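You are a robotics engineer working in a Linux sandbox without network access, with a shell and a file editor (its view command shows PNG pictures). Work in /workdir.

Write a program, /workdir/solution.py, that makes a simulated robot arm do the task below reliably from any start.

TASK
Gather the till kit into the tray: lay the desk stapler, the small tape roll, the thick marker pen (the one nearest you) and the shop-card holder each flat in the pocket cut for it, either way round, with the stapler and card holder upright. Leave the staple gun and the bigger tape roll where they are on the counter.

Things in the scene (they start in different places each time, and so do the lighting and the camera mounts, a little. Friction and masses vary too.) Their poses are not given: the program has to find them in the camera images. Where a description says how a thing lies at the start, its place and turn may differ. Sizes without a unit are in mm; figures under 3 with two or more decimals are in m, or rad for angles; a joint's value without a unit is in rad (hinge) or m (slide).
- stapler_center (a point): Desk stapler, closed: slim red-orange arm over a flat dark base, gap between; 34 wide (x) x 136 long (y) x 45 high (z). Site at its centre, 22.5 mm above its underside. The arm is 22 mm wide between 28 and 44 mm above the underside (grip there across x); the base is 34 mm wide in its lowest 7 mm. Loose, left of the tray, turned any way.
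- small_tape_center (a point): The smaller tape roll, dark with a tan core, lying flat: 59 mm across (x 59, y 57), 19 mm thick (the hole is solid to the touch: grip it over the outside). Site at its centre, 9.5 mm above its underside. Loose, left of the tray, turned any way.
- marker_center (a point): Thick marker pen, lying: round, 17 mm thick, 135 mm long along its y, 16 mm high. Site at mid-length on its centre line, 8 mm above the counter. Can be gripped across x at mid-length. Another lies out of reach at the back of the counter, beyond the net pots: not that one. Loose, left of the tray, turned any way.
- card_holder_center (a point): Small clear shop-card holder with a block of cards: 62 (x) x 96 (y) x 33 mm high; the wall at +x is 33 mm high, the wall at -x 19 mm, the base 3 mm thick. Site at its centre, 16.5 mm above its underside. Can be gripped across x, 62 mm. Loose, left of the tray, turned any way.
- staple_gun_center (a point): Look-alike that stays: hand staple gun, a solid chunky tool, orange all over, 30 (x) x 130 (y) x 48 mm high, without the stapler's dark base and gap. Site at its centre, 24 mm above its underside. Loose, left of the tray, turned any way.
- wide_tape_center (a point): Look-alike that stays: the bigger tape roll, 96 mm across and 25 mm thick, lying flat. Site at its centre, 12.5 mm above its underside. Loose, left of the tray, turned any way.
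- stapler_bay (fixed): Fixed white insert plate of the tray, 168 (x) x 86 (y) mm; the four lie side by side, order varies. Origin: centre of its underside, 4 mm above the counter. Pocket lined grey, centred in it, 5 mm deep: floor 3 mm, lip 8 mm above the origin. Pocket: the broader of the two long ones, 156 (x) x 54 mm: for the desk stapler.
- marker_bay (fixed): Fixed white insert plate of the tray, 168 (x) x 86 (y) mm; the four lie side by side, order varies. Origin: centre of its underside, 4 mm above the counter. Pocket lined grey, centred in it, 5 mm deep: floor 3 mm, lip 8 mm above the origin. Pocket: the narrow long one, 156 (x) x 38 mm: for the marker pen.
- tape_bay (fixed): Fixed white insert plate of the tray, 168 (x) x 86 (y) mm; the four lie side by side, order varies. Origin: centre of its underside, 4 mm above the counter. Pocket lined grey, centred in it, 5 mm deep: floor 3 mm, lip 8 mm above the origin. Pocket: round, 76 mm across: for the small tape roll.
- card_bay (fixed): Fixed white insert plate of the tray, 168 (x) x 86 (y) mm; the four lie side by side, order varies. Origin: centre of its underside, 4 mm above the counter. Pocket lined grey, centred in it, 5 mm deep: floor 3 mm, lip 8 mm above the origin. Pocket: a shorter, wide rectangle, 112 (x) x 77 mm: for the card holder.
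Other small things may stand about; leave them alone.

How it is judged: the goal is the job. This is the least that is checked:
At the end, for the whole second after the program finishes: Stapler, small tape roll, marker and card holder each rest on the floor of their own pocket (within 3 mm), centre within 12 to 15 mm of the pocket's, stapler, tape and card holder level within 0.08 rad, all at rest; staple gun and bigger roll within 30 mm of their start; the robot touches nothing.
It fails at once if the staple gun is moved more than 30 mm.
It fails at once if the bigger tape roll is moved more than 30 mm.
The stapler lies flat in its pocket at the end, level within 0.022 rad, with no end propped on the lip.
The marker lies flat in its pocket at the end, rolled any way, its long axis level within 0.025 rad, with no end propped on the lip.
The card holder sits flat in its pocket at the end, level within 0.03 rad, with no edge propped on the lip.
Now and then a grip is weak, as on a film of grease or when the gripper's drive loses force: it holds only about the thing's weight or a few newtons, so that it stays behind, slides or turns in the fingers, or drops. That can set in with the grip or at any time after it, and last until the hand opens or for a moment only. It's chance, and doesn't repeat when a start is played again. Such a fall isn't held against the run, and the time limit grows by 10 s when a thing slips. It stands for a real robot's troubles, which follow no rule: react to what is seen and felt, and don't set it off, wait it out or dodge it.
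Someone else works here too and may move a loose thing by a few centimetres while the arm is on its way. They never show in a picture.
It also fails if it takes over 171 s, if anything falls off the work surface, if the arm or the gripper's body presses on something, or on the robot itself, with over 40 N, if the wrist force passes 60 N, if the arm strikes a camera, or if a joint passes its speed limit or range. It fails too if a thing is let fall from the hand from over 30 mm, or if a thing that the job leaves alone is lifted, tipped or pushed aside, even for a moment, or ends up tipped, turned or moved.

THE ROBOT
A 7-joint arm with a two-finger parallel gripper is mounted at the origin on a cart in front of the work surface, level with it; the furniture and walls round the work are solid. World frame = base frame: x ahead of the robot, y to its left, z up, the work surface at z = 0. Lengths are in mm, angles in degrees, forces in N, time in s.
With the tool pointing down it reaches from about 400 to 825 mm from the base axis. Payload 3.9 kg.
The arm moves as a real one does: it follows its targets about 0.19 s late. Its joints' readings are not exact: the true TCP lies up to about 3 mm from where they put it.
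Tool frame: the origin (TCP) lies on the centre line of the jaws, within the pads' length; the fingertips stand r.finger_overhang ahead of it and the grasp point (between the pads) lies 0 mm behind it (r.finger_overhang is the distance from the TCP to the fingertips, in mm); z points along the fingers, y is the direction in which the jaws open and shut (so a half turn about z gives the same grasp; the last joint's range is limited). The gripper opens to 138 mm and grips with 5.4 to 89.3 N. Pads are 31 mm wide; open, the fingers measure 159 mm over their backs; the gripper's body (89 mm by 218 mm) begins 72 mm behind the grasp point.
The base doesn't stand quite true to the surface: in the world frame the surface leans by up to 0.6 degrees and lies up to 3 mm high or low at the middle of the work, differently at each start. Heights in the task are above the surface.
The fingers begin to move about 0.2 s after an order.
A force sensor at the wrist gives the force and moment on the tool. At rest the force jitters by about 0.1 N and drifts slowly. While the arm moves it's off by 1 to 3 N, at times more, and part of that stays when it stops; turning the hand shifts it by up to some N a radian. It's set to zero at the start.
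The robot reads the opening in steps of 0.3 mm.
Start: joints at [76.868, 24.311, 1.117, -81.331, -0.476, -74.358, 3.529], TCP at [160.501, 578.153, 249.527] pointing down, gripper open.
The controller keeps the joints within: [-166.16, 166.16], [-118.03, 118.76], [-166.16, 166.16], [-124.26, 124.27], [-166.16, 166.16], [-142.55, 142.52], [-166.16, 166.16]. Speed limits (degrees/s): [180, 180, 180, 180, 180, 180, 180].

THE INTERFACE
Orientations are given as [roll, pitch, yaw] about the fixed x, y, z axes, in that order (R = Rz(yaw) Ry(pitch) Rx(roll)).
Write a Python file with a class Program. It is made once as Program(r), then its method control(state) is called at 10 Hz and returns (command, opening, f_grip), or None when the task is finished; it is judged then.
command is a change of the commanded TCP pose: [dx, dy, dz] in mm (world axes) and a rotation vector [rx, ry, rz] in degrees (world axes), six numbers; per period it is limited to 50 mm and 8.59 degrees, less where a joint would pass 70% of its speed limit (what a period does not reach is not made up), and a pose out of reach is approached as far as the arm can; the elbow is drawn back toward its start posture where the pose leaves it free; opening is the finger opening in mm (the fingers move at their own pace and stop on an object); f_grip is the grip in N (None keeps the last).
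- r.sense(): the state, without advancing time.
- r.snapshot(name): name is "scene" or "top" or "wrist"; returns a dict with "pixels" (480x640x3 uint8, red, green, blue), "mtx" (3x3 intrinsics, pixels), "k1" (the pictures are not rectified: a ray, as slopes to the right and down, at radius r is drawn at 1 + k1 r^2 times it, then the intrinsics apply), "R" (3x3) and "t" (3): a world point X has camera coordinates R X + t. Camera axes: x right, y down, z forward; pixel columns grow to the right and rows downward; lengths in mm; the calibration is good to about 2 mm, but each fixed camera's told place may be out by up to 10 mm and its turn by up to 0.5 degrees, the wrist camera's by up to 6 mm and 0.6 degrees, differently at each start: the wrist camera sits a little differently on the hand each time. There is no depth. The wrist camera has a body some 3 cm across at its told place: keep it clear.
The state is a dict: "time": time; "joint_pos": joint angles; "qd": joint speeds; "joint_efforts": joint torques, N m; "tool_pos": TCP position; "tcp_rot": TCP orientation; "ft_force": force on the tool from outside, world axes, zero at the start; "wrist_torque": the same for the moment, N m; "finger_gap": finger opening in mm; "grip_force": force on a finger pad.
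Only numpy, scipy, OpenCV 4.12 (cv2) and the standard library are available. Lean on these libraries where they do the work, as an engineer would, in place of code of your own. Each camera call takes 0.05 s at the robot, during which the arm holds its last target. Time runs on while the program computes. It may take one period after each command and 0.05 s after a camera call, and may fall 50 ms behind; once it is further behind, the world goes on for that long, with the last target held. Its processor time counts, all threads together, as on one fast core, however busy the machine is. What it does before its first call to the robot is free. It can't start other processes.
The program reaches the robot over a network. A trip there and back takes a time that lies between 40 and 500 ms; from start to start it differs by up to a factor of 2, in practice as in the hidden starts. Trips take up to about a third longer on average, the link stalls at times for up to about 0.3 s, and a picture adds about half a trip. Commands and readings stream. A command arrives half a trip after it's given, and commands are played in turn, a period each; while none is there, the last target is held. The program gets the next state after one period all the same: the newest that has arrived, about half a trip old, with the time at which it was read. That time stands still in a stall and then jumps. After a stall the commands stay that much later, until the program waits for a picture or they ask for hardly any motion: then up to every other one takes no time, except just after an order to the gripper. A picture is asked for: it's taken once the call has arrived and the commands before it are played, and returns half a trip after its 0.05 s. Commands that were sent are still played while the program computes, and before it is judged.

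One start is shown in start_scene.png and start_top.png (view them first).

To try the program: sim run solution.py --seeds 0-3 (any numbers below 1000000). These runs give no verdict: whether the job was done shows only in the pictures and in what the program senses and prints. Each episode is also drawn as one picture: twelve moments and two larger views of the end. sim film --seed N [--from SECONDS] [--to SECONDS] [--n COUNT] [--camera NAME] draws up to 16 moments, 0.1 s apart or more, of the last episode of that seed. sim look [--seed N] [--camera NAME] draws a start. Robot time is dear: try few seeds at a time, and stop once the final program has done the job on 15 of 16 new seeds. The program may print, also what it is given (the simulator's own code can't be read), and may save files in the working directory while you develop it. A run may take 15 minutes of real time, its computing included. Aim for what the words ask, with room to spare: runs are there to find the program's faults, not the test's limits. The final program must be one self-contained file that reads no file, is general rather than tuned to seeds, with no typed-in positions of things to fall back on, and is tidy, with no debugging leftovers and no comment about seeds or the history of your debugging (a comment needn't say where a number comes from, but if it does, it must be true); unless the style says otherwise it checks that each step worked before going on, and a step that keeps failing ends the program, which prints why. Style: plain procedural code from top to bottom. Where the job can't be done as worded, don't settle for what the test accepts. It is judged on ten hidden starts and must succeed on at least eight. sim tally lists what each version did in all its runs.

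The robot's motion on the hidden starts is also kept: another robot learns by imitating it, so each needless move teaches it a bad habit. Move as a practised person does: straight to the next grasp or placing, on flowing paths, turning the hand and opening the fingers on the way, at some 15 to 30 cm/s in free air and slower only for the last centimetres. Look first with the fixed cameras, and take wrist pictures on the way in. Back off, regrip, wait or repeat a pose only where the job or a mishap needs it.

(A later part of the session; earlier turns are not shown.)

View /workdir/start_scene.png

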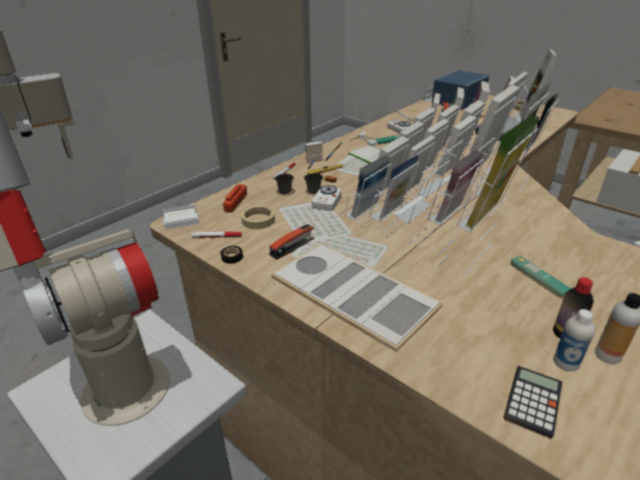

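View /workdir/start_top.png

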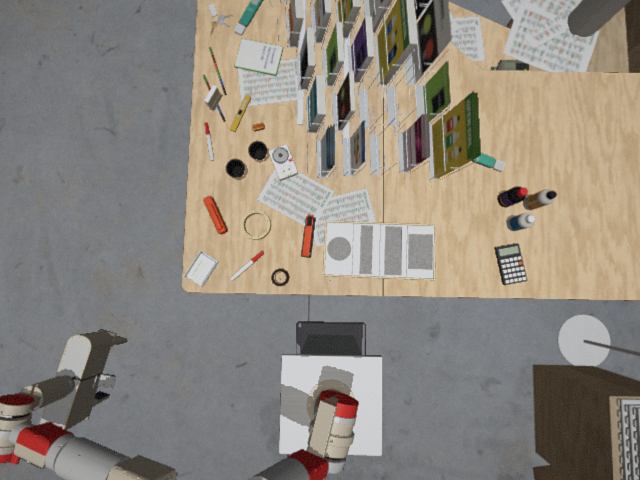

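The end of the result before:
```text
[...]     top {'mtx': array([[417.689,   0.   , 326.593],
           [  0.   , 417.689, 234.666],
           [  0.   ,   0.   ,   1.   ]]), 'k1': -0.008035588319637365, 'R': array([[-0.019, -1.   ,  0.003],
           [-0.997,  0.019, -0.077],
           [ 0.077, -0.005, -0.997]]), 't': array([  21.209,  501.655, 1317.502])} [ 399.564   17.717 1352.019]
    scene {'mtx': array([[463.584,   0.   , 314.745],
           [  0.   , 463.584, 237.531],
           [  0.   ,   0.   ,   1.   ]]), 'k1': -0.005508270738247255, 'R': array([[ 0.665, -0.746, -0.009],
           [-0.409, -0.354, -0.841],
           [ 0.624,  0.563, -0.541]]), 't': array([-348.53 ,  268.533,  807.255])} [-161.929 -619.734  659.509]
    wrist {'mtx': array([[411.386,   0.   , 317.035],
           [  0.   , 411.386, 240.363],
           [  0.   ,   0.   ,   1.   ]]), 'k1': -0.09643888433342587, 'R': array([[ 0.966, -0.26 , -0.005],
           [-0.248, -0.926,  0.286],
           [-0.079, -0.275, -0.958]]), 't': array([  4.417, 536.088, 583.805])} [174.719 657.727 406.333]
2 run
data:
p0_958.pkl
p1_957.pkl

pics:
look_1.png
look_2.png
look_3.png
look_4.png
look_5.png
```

```bash
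cd /workdir; cat > probe2.py <<'E'
import numpy as np, pickle, os
from scipy.spatial.transform import Rotation as Ro
class Program:
    def __init__(s,r):
        s.r=r; s.g=None; s.log=[]; s.pics=[]; s.open=138
    def control(s,st):
        s.st=st
        if s.g is None: s.g=s.run()
        c=next(s.g,None)
        if c is None:
            k=len([f for f in os.listdir('data') if f.startswith('q')])
            pickle.dump((s.log,s.pics),open('data/q%d_%d.pkl'%(k,os.getpid()),'wb'))
            return None
        s.log.append((st,s.p.copy(),s.yaw))
        return c,s.open,20
    def snap(s,n):
        d=s.r.snapshot(n); d['name']=n; d['st']=s.r.sense(); d['i']=len(s.log); s.pics.append(d)
    def go(s,p,yaw,v=250):
        p=np.array(p,float);p0=s.p.copy();y0=s.yaw
        n=int(max(np.linalg.norm(p-p0)/v*15,abs(yaw-y0)/70*15,4))
        for i in range(1,n+1):
            u=i/n;u=u*u*(3-2*u)
            q=p0+(p-p0)*u;y=y0+(yaw-y0)*u
            c=list(q-s.p)+[0,0,y-s.yaw]; s.p=q;s.yaw=y
            yield c
    def wait(s,n):
        for i in range(n): yield [0]*6
    def run(s):
        s.p=np.array(s.st['tool_pos']);s.yaw=s.st['tcp_rot'][2]
        for n in('top','scene','wrist'): s.snap(n)
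        yield from s.go([480,340,130],20)
        s.snap('wrist')
        yield from s.wait(6)
        s.snap('wrist')
        s.open=60
        yield from s.go([480,150,110],0)
        s.snap('wrist')
        yield from s.go([480,-150,130],0)
        s.snap('wrist')
        yield from s.wait(6)
        s.snap('wrist');s.snap('top')
E
sim run probe2.py --seeds 1-3; ls data pics
```

```text
seed 1: ran (10.43 s)
  peaks (forces smoothed over 0.04 s; joint_speed as a share of its limit): {'wrist_N': 3.26, 'joint_speed': 0.16}
seed 2: ran (10.93 s)
  peaks (forces smoothed over 0.04 s; joint_speed as a share of its limit): {'wrist_N': 2.49, 'joint_speed': 0.16}; upsets: ['stapler was moved 19 mm at 5.8 s']
seed 3: ran (11.07 s)
  peaks (forces smoothed over 0.04 s; joint_speed as a share of its limit): {'wrist_N': 2.57, 'joint_speed': 0.16}; upsets: ['stapler was moved 25 mm at 2.6 s']
seed 1 drawn, picture: /workdir/pics/film_5_1.png
seed 2 drawn, picture: /workdir/pics/film_5_2.png
seed 3 drawn, picture: /workdir/pics/film_5_3.png
3 run
data:
p0_958.pkl
p1_957.pkl
q0_995.pkl
q1_997.pkl
q2_996.pkl

pics:
film_5_1.png
film_5_2.png
film_5_3.png
look_1.png
look_2.png
look_3.png
look_4.png
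look_5.png
```

```bash
cd /workdir; cat > v.py <<'E'
import pickle,glob,numpy as np,cv2
np.set_printoptions(precision=1,suppress=True,linewidth=200)
for k,f in enumerate(sorted(glob.glob('data/q*'))):
    log,pics=pickle.load(open(f,'rb'))
    if k==0:
        for st,p,y in log: print('%.2f'%st['time'],p,'%.1f'%y,st['tool_pos'],st['tcp_rot'],st['ft_force'],st['finger_gap'],st['joint_pos'][[0,6]])
    w=[p for p in pics if p['name']=='wrist']
    for p in w: print(p['i'],p['st']['time'],-p['R'].T@p['t'],p['st']['tool_pos'])
    im=[p['pixels'][...,::-1] for p in w]
    cv2.imwrite('pics/w%d.png'%k,np.vstack([np.hstack(im[1:3]),np.hstack([im[3],im[5]])]))
E
python3 v.py
```

View /workdir/pics/w0.png

View /workdir/pics/w1.png

View /workdir/pics/w2.png

View /workdir/pics/film_5_2.png

```text
0.00 [155.  576.2 240.1] 74.6 [153.4 577.3 240.6] [-179.7    0.9   74.9] [0. 0. 0.] 137.6 [77.1  3.6]
0.85 [159.4 573.  238.6] 73.9 [152.7 577.8 240.2] [-179.7    0.9   75. ] [-0.8  0.6 -1.8] 137.6 [77.1  3.6]
0.94 [166.4 567.8 236.2] 72.7 [152.8 577.7 239.9] [-179.7    0.9   75. ] [-0.7  1.  -2.5] 137.6 [77.1  3.6]
1.05 [175.8 561.  233. ] 71.1 [152.9 577.8 240.3] [-179.7    0.9   74.9] [-0.9  0.6 -1.1] 137.6 [77.1  3.6]
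1.14 [187.4 552.6 229.1] 69.2 [154.8 577.2 240.3] [-179.7    0.9   74.7] [-2.   1.1 -2.4] 137.6 [77.   3.6]
1.24 [200.8 542.8 224.6] 66.9 [162.4 575.9 242.4] [-179.9    0.4   73.9] [-0.6  2.  -1.6] 137.6 [76.7  3.7]
1.35 [215.9 531.9 219.5] 64.4 [171.6 570.5 242.9] [180.    0.2  72.6] [-0.6  0.8 -1. ] 137.6 [76.1  4. ]
1.44 [232.4 519.9 213.9] 61.6 [180.1 564.4 241.3] [180.    0.1  71.2] [ 1.1  1.7 -2.5] 137.6 [75.5  4.2]
1.54 [249.9 507.2 207.9] 58.7 [191.3 556.3 238.5] [180.    0.   69.3] [-0.8  1.2 -1.2] 137.6 [74.8  4.6]
1.64 [268.4 493.8 201.7] 55.6 [204.3 546.8 234.6] [180.    0.   67.2] [-2.   2.9 -2.3] 137.6 [73.8  5. ]
1.75 [287.5 479.9 195.2] 52.4 [219.6 535.8 229.7] [180.   -0.   64.6] [-1.3  1.3 -2.4] 137.6 [72.7  5.5]
1.85 [306.9 465.8 188.6] 49.1 [234.9 524.7 224.5] [-180.   -0.   62.] [-0.1  1.5  1.1] 137.6 [71.5  5.9]
1.94 [326.5 451.5 182. ] 45.8 [250.5 513.5 219.3] [-180.    -0.    59.4] [ 1.3  2.6 -2.4] 137.6 [70.3  6.3]
2.05 [346.  437.4 175.4] 42.5 [270.  499.4 213.4] [-180.    -0.1   56.2] [-1.1  1.  -1.5] 137.6 [68.6  6.8]
2.14 [365.  423.5 168.9] 39.3 [287.2 487.  209.2] [-179.9   -0.2   53.3] [-0.7  3.  -2.6] 137.6 [67.1  7.2]
2.25 [383.5 410.1 162.7] 36.2 [308.1 472.1 203.8] [-179.9   -0.4   49.8] [ 1.4  1.5 -2.5] 137.6 [65.2  7.7]
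2.33 [401.1 397.3 156.7] 33.3 [322.5 461.4 199. ] [-179.9   -0.4   47.3] [-0.3  0.7 -1. ] 137.6 [63.9  8. ]
2.44 [417.5 385.4 151.2] 30.5 [345.2 445.  191.5] [-179.9   -0.4   43.5] [-1.7 -0.4 -1.6] 137.6 [61.7  8.5]
2.54 [432.6 374.4 146.1] 28.0 [364.3 431.1 185. ] [-179.9   -0.4   40.3] [-1.2  1.2 -1.5] 137.6 [59.7  9. ]
2.64 [446.  364.7 141.5] 25.7 [382.9 417.5 178.7] [-179.9   -0.4   37.2] [ 0.1  0.9 -0.9] 137.6 [57.8  9.4]
2.74 [457.6 356.3 137.6] 23.8 [400.2 403.9 172.1] [-179.9   -0.3   34.2] [-1.4 -0.1  0.6] 137.6 [55.9  9.9]
2.84 [467.  349.4 134.4] 22.2 [415.7 390.1 165. ] [-179.9   -0.1   31.3] [-0.1  0.  -1.6] 137.6 [54.  10.3]
2.95 [474.1 344.3 132. ] 21.0 [430.4 375.7 157.6] [180.    0.3  28.5] [-2.8 -0.4 -2. ] 137.6 [52.1 10.9]
3.04 [478.5 341.1 130.5] 20.3 [442.7 365.9 153.2] [179.9   0.5  26.3] [-1.5 -1.  -2.7] 137.6 [50.6 11.3]
3.13 [480. 340. 130.] 20.0 [456.9 359.3 149.3] [-180.     0.1   24.3] [-1.8  0.6 -1.1] 137.6 [49.2 11.7]
3.25 [480. 340. 130.] 20.0 [471.9 350.4 145.1] [-180.    -0.1   22.1] [-0.3  1.5 -3.1] 137.6 [47.5 12.3]
3.63 [480. 340. 130.] 20.0 [486.7 340.6 139.2] [-179.9   -0.    19.5] [-0.6  0.7 -2.4] 137.6 [45.4 13.3]
3.73 [480. 340. 130.] 20.0 [486.5 341.4 139. ] [-179.9   -0.    19.6] [-0.9  0.9 -2.2] 137.6 [45.4 13.4]
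3.83 [480. 340. 130.] 20.0 [486.  342.3 138.9] [-180.    -0.    19.7] [-1.1  0.9 -2.4] 137.6 [45.4 13.4]
3.93 [480. 340. 130.] 20.0 [485.4 343.7 138.6] [-180.     0.    19.9] [-1.7  0.7 -2.4] 137.6 [45.4 13.6]
4.04 [480. 340. 130.] 20.0 [484.7 345.7 138.2] [-180.     0.    20.1] [-2.3  2.2 -1.8] 137.6 [45.3 13.7]
4.12 [480.  335.6 129.5] 19.5 [485.7 344.6 137.9] [180.    0.   19.9] [-0.8  0.5 -1.8] 137.6 [45.  13.8]
4.52 [480.  323.4 128.3] 18.3 [488.4 341.6 138.5] [180.   -0.   19.6] [-1.   0.4 -2. ] 137.6 [44.  14.4]
4.62 [480.  305.3 126.3] 16.3 [487.8 341.2 138.8] [-180.    -0.    19.6] [-0.9  0.4 -1.8] 137.6 [43.9 14.4]
4.72 [480.  282.9 124. ] 14.0 [487.1 340.8 138.7] [-180.    -0.    19.5] [-1.3  1.1 -2. ] 137.6 [43.9 14.5]
4.83 [480.  257.9 121.4] 11.4 [486.8 336.  138.2] [-179.9   -0.    19. ] [-0.9  1.6 -1.9] 129.92000000000002 [43.5 14.6]
4.91 [480.  232.1 118.6] 8.6 [486.3 328.8 137.2] [-179.9   -0.    18.3] [-1.3  1.1 -2. ] 110.4 [43.  14.7]
5.02 [480.  207.1 116. ] 6.0 [486.3 312.4 135.4] [180.   -0.   16.7] [-1.6  0.5 -0.4] 81.28 [42.1 15. ]
5.11 [480.  184.7 113.7] 3.7 [487.3 292.3 133.8] [179.9  -0.   14.6] [-0.9  1.2 -1.6] 63.68 [41.  15.1]
5.22 [480.  166.6 111.7] 1.7 [487.8 266.7 131.4] [179.9  -0.   12. ] [-1.1  1.9 -2.3] 60.480000000000004 [39.5 15.2]
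5.32 [480.  154.4 110.5] 0.5 [488.  242.5 129. ] [179.9  -0.    9.4] [-2.3  0.4 -1.1] 60.160000000000004 [38.  15.2]
5.42 [480. 150. 110.] 0.0 [488.  216.7 126.3] [180.   -0.    6.6] [-1.5  0.  -3.3] 60.160000000000004 [36.3 15.2]
5.51 [480.  147.3 110.2] 0.0 [488.  197.5 124.3] [180.   -0.    4.5] [-1.2  0.4 -1.4] 60.160000000000004 [34.9 15.2]
5.92 [480.  139.7 110.7] 0.0 [486.8 150.1 119.3] [179.9   0.2  -0.6] [-1.6  0.9 -2.1] 59.84 [30.9 15. ]
6.02 [480.  127.8 111.5] 0.0 [486.8 150.3 119.1] [180.    0.1  -0.5] [-1.7  1.1 -1.9] 60.160000000000004 [30.9 15. ]
6.12 [480.  112.1 112.5] 0.0 [486.5 150.8 119.1] [180.    0.   -0.4] [-1.4  1.2 -1.8] 59.84 [31.  14.9]
6.22 [480.   93.4 113.8] 0.0 [485.4 151.4 119.2] [-179.9    0.    -0.1] [-1.9  1.8 -1.4] 59.84 [30.9 14.7]
6.32 [480.   72.2 115.2] 0.0 [486.  145.  119.5] [-179.9   -0.    -0.1] [-1.8  1.2 -2.6] 59.84 [30.1 14.1]
6.42 [480.   49.2 116.7] 0.0 [486.7 132.4 120.4] [-179.9   -0.    -0.2] [-0.4  2.5 -1.4] 59.84 [28.7 13.1]
6.52 [480.   24.9 118.3] 0.0 [487.  118.9 121.2] [-180.    -0.    -0.3] [-1.5  0.7 -1.8] 59.84 [27.2 11.8]
6.62 [480.   0. 120.] 0.0 [487.4  99.6 122.5] [-180.    -0.    -0.4] [-0.7  1.  -2.3] 59.84 [25.2  9.8]
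6.72 [480.  -24.9 121.7] 0.0 [487.5  81.7 123.7] [-179.9   -0.    -0.4] [-2.8 -1.1 -0.9] 59.84 [23.2  7.8]
6.83 [480.  -49.2 123.3] 0.0 [487.9  58.6 125.2] [-179.9   -0.1   -0.3] [-1.9  1.4 -3.6] 59.84 [20.6  5.2]
6.92 [480.  -72.2 124.8] 0.0 [488.6  38.  126.5] [-179.9   -0.1   -0.2] [-3.1  1.9 -2.4] 59.84 [18.2  2.7]
7.03 [480.  -93.4 126.2] 0.0 [489.1  12.5 128.2] [-179.8   -0.2   -0.1] [-1.5  1.  -1.5] 59.84 [15.2 -0.4]
7.11 [ 480.  -112.1  127.5] 0.0 [488.4  -8.3 129. ] [-179.9   -0.1   -0.2] [-1.9  2.7 -0.9] 59.84 [12.9 -2.8]
7.22 [ 480.  -127.8  128.5] 0.0 [485.8 -34.8 129.1] [-179.9    0.1   -0.2] [-1.   1.  -3.1] 59.84 [ 9.8 -5.8]
7.32 [ 480.  -139.7  129.3] 0.0 [482.9 -58.1 130.5] [-179.8    0.4   -0.3] [-3.1 -0.4 -1.8] 59.84 [ 7.  -8.5]
7.42 [ 480.  -147.3  129.8] 0.0 [483.6 -82.8 133.8] [-179.8    0.    -0.5] [-1.4  0.6 -1.7] 59.84 [  4.1 -11.2]
7.52 [ 480. -150.  130.] 0.0 [ 483.5 -103.   136.2] [-179.8   -0.1   -0.8] [-1.7  0.5 -1. ] 59.84 [  1.8 -13.2]
7.62 [ 480. -150.  130.] 0.0 [ 482.1 -123.7  137.8] [180.   -0.1  -1.1] [-2.7 -2.  -2.6] 59.84 [ -0.5 -15.1]
8.00 [ 480. -150.  130.] 0.0 [ 486.4 -149.1  139.2] [180.   -0.2  -0.6] [-1.2  0.6 -1.3] 59.84 [ -4.  -18.1]
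8.12 [ 480. -150.  130.] 0.0 [ 486.8 -148.9  138.9] [-180.    -0.1   -0.5] [-1.3  0.7 -1.4] 59.84 [ -4.1 -18.2]
8.20 [ 480. -150.  130.] 0.0 [ 487.  -148.7  138.8] [-180.    -0.    -0.4] [-1.1  1.1 -1.7] 59.84 [ -4.1 -18.2]
8.31 [ 480. -150.  130.] 0.0 [ 487.2 -148.7  138.6] [-180.    -0.    -0.3] [-1.5  0.9 -1.4] 59.84 [ -4.2 -18.2]
8.39 [ 480. -150.  130.] 0.0 [ 487.4 -148.8  138.4] [-180.     0.    -0.3] [-1.3  0.5 -1.3] 59.84 [ -4.4 -18. ]
0 0.7417 [174.7 657.7 406.3] [153.  577.9 240.5]
25 3.5333 [558.5 369.1 308.4] [486.8 339.4 139.8]
31 4.4083 [563.7 370.2 304.4] [489.2 342.6 138.4]
42 5.8167 [569.2 163.6 287.9] [486.4 152.3 119.6]
60 7.9083 [ 562.6 -143.7  306.6] [ 485.2 -148.2  139.4]
66 8.7833 [ 568.6 -149.3  304.7] [ 488.4 -149.4  137.6]
0 0.9417 [180.3 654.5 412.5] [157.9 576.6 245.8]
24 3.7167 [551.6 373.  303.7] [481.4 341.3 134.5]
30 4.675 [559.3 371.  299.2] [484.1 342.8 133.4]
41 6.1333 [564.1 166.8 283. ] [483.  154.  114.3]
59 8.35 [ 558.1 -142.3  301.5] [ 480.3 -147.6  134.2]
65 9.3083 [ 564.1 -148.   299.5] [ 483.9 -148.7  133. ]
0 0.8917 [178.3 657.4 416.5] [156.4 580.8 249.1]
25 3.7083 [554.6 367.1 300.3] [482.8 337.1 131.5]
31 4.6667 [559.9 368.3 296. ] [484.8 340.2 130.1]
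42 6.1167 [566.5 160.3 279.8] [484.6 148.8 111.1]
60 8.25 [ 559.2 -147.9  298.4] [ 481.8 -151.2  131. ]
66 9.1833 [ 565.9 -151.1  296.3] [ 485.4 -152.5  129.4]
```

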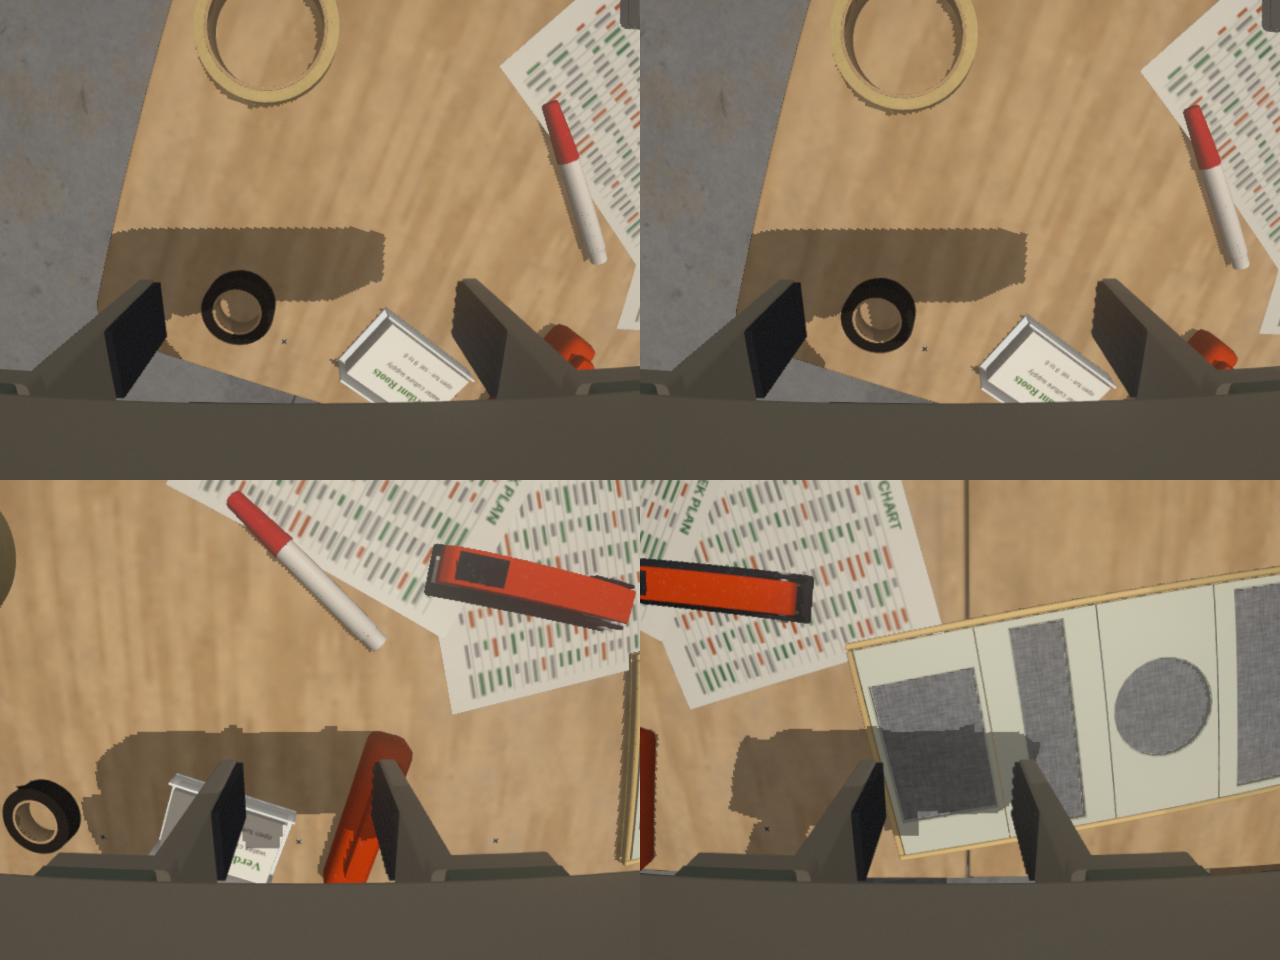

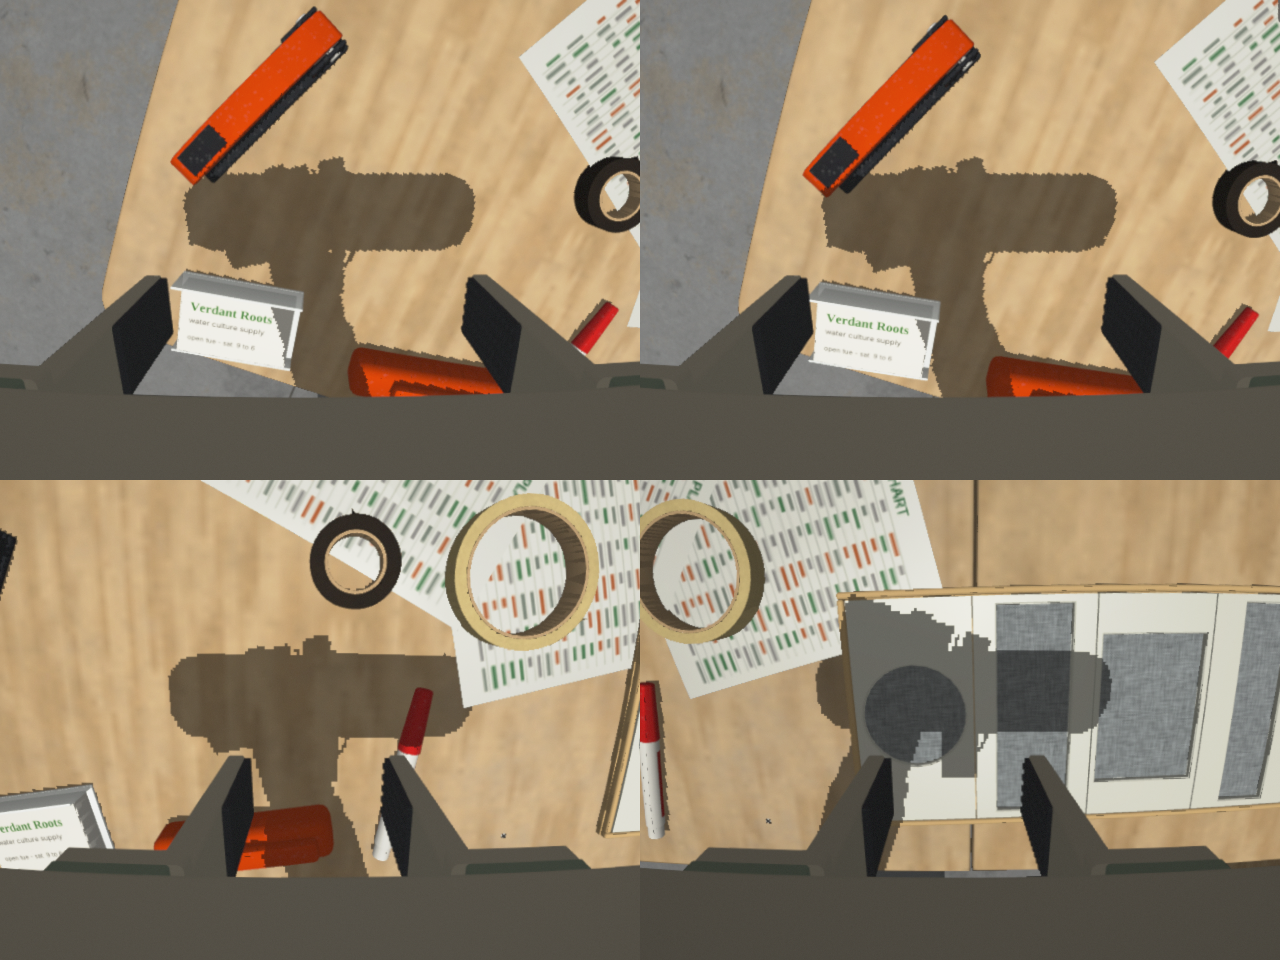

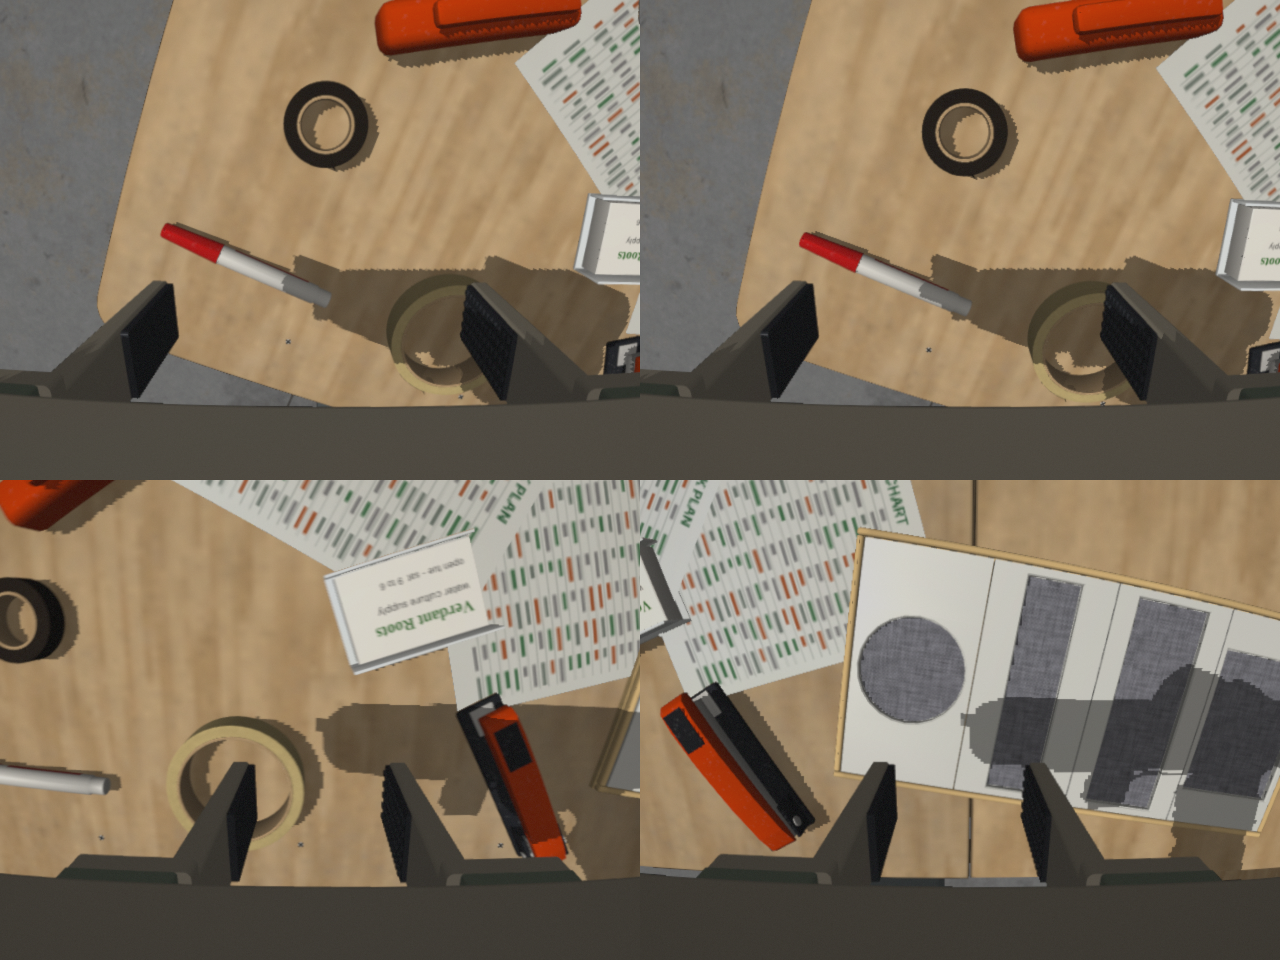

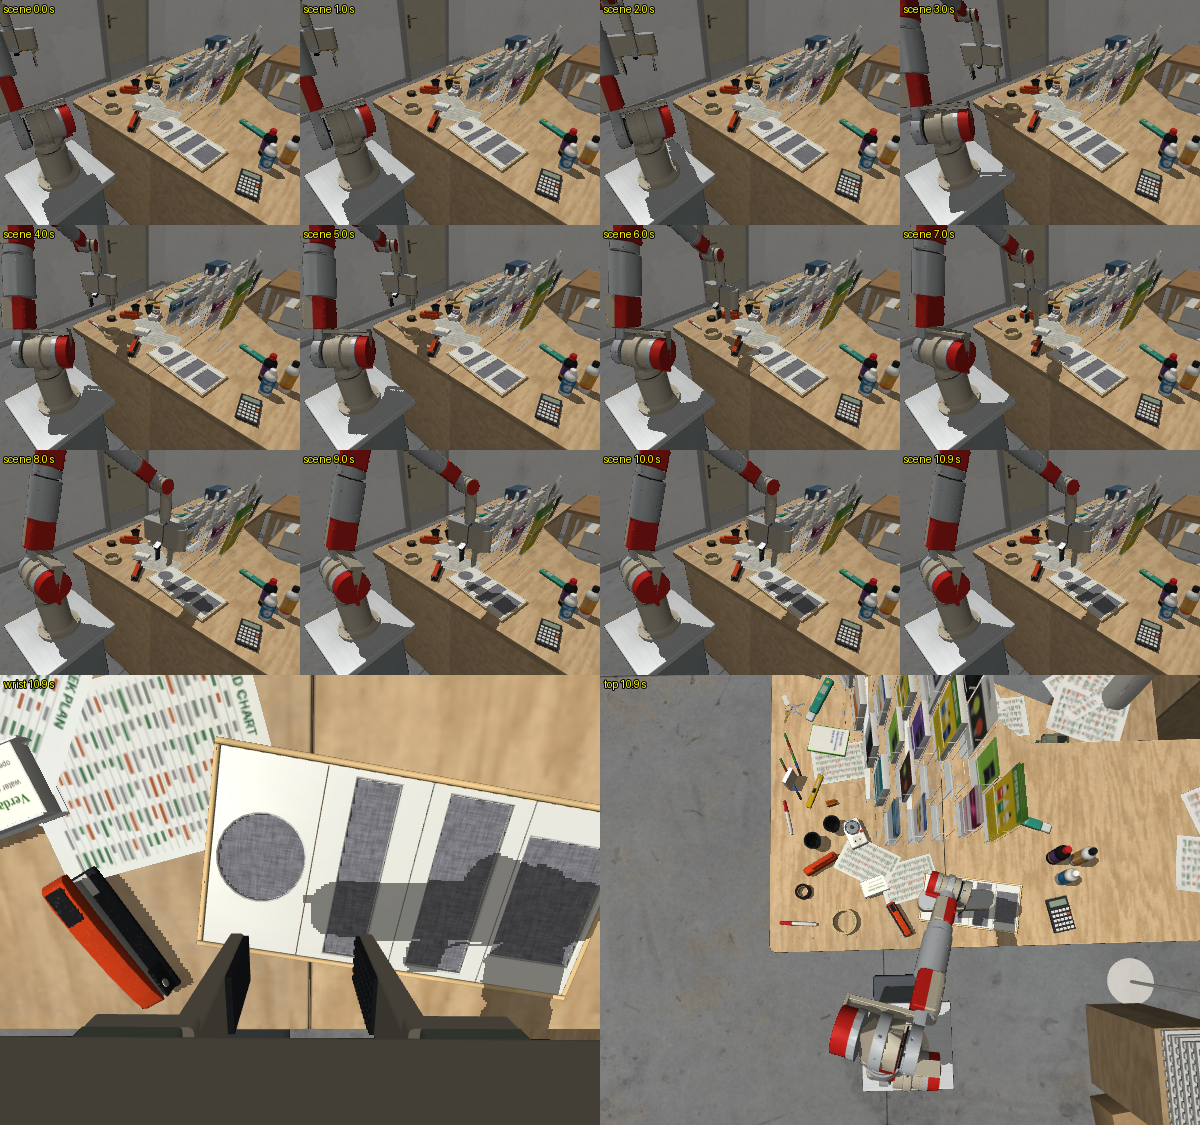

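```bash
cd /workdir; mkdir -p looks; time (for s in $(seq 10 49); do f=$(sim look --seed $s --camera top | awk '{print $2}'); mv $f looks/top_$s.png;  f=$(sim look --seed $s --camera scene | awk '{print $2}'); mv $f looks/scene_$s.png; done)
cat > common.py <<'E'
import pickle,glob,numpy as np,cv2
def project(c,X):
    P=np.asarray(X,float)@c['R'].T+c['t']; s=P[...,:2]/P[...,2:]
    s=s*(1+c['k1']*(s**2).sum(-1,keepdims=True))
    return s*np.diag(c['mtx'])[:2]+c['mtx'][:2,2]
def ortho(c,x0,x1,y0,y1,res,z=0):
    x,y=np.meshgrid(np.arange(x1,x0,-res),np.arange(y1,y0,-res),indexing='ij')
    uv=project(c,np.dstack([x,y,0*x+z])).astype('f4')
    return cv2.remap(c['pixels'],uv[...,0],uv[...,1],cv2.INTER_CUBIC)
E
cat > reg.py <<'E'
from common import *
log,pics=pickle.load(open(sorted(glob.glob('data/q*'))[0],'rb'))
out={}
for name,ref in (('top',pics[0]),('scene',pics[1])):
    sift=cv2.SIFT_create(contrastThreshold=0.01)
    g=lambda im:cv2.resize(cv2.cvtColor(im,cv2.COLOR_RGB2GRAY),None,fx=2,fy=2,interpolation=cv2.INTER_CUBIC)
    k0,d0=sift.detectAndCompute(g(ref['pixels']),None)
    for s in range(10,50):
        im=cv2.imread(f'looks/{name}_{s}.png')[...,::-1].copy()
        k1,d1=sift.detectAndCompute(g(im),None)
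        m=[a for a,b in cv2.BFMatcher().knnMatch(d0,d1,2) if a.distance<.75*b.distance]
        p0=np.array([k0[a.queryIdx].pt for a in m])/2-.25;p1=np.array([k1[a.trainIdx].pt for a in m])/2-.25
        D=np.array([ref['k1'],0,0,0])
        r=np.c_[cv2.undistortPoints(p0[:,None],ref['mtx'],D)[:,0],np.ones(len(p0))]@ref['R'];C=-ref['R'].T@ref['t']
        X=C+r*(-C[2]/r[:,2:]); ok=(X[:,0]>380)&(X[:,1]<480)&(X[:,0]<1300)&(X[:,1]>-900)&((X[:,0]<720)|(X[:,1]>130))
        rv=cv2.Rodrigues(ref['R'])[0]
        _,rv,t,inl=cv2.solvePnPRansac(X[ok],p1[ok],ref['mtx'],D,rv,ref['t'].copy().reshape(3,1),True,500,1.2)
        out[s,name]=dict(pixels=im,mtx=ref['mtx'],k1=ref['k1'],R=cv2.Rodrigues(rv)[0],t=t.ravel())
        print(name,s,len(inl),(-out[s,name]['R'].T@t.ravel()).round())
pickle.dump(out,open('data/looks.pkl','wb'))
for k in range(2):
  ims=[ortho(out[s,'top'],340,800,-440,520,1.5) for s in range(10+k*12,22+k*12)]
  cv2.imwrite(f'pics/o{k}.png',np.vstack([np.hstack(ims[i:i+3]) for i in range(0,12,3)])[...,::-1])
E
python3 reg.py | awk 'NR%5==0'
```

View /workdir/pics/o0.png

View /workdir/pics/o1.png

```text
top 14 150 [ 402.   22. 1371.]
top 19 238 [ 383.    6. 1385.]
top 24 161 [ 385.   13. 1355.]
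top 29 220 [ 468.   13. 1382.]
top 34 192 [ 424.   -3. 1368.]
top 39 213 [ 385.   21. 1374.]
top 44 244 [ 391.   33. 1365.]
top 49 183 [ 380.   33. 1365.]
scene 14 163 [-170. -624.  657.]
scene 19 175 [-170. -646.  671.]
scene 24 138 [-173. -627.  658.]
scene 29 204 [-160. -624.  688.]
scene 34 161 [-167. -637.  672.]
scene 39 169 [-173. -640.  680.]
scene 44 204 [-169. -617.  663.]
scene 49 169 [-168. -640.  677.]

real	2m18.502s
user	0m2.148s
sys	0m0.587s
```

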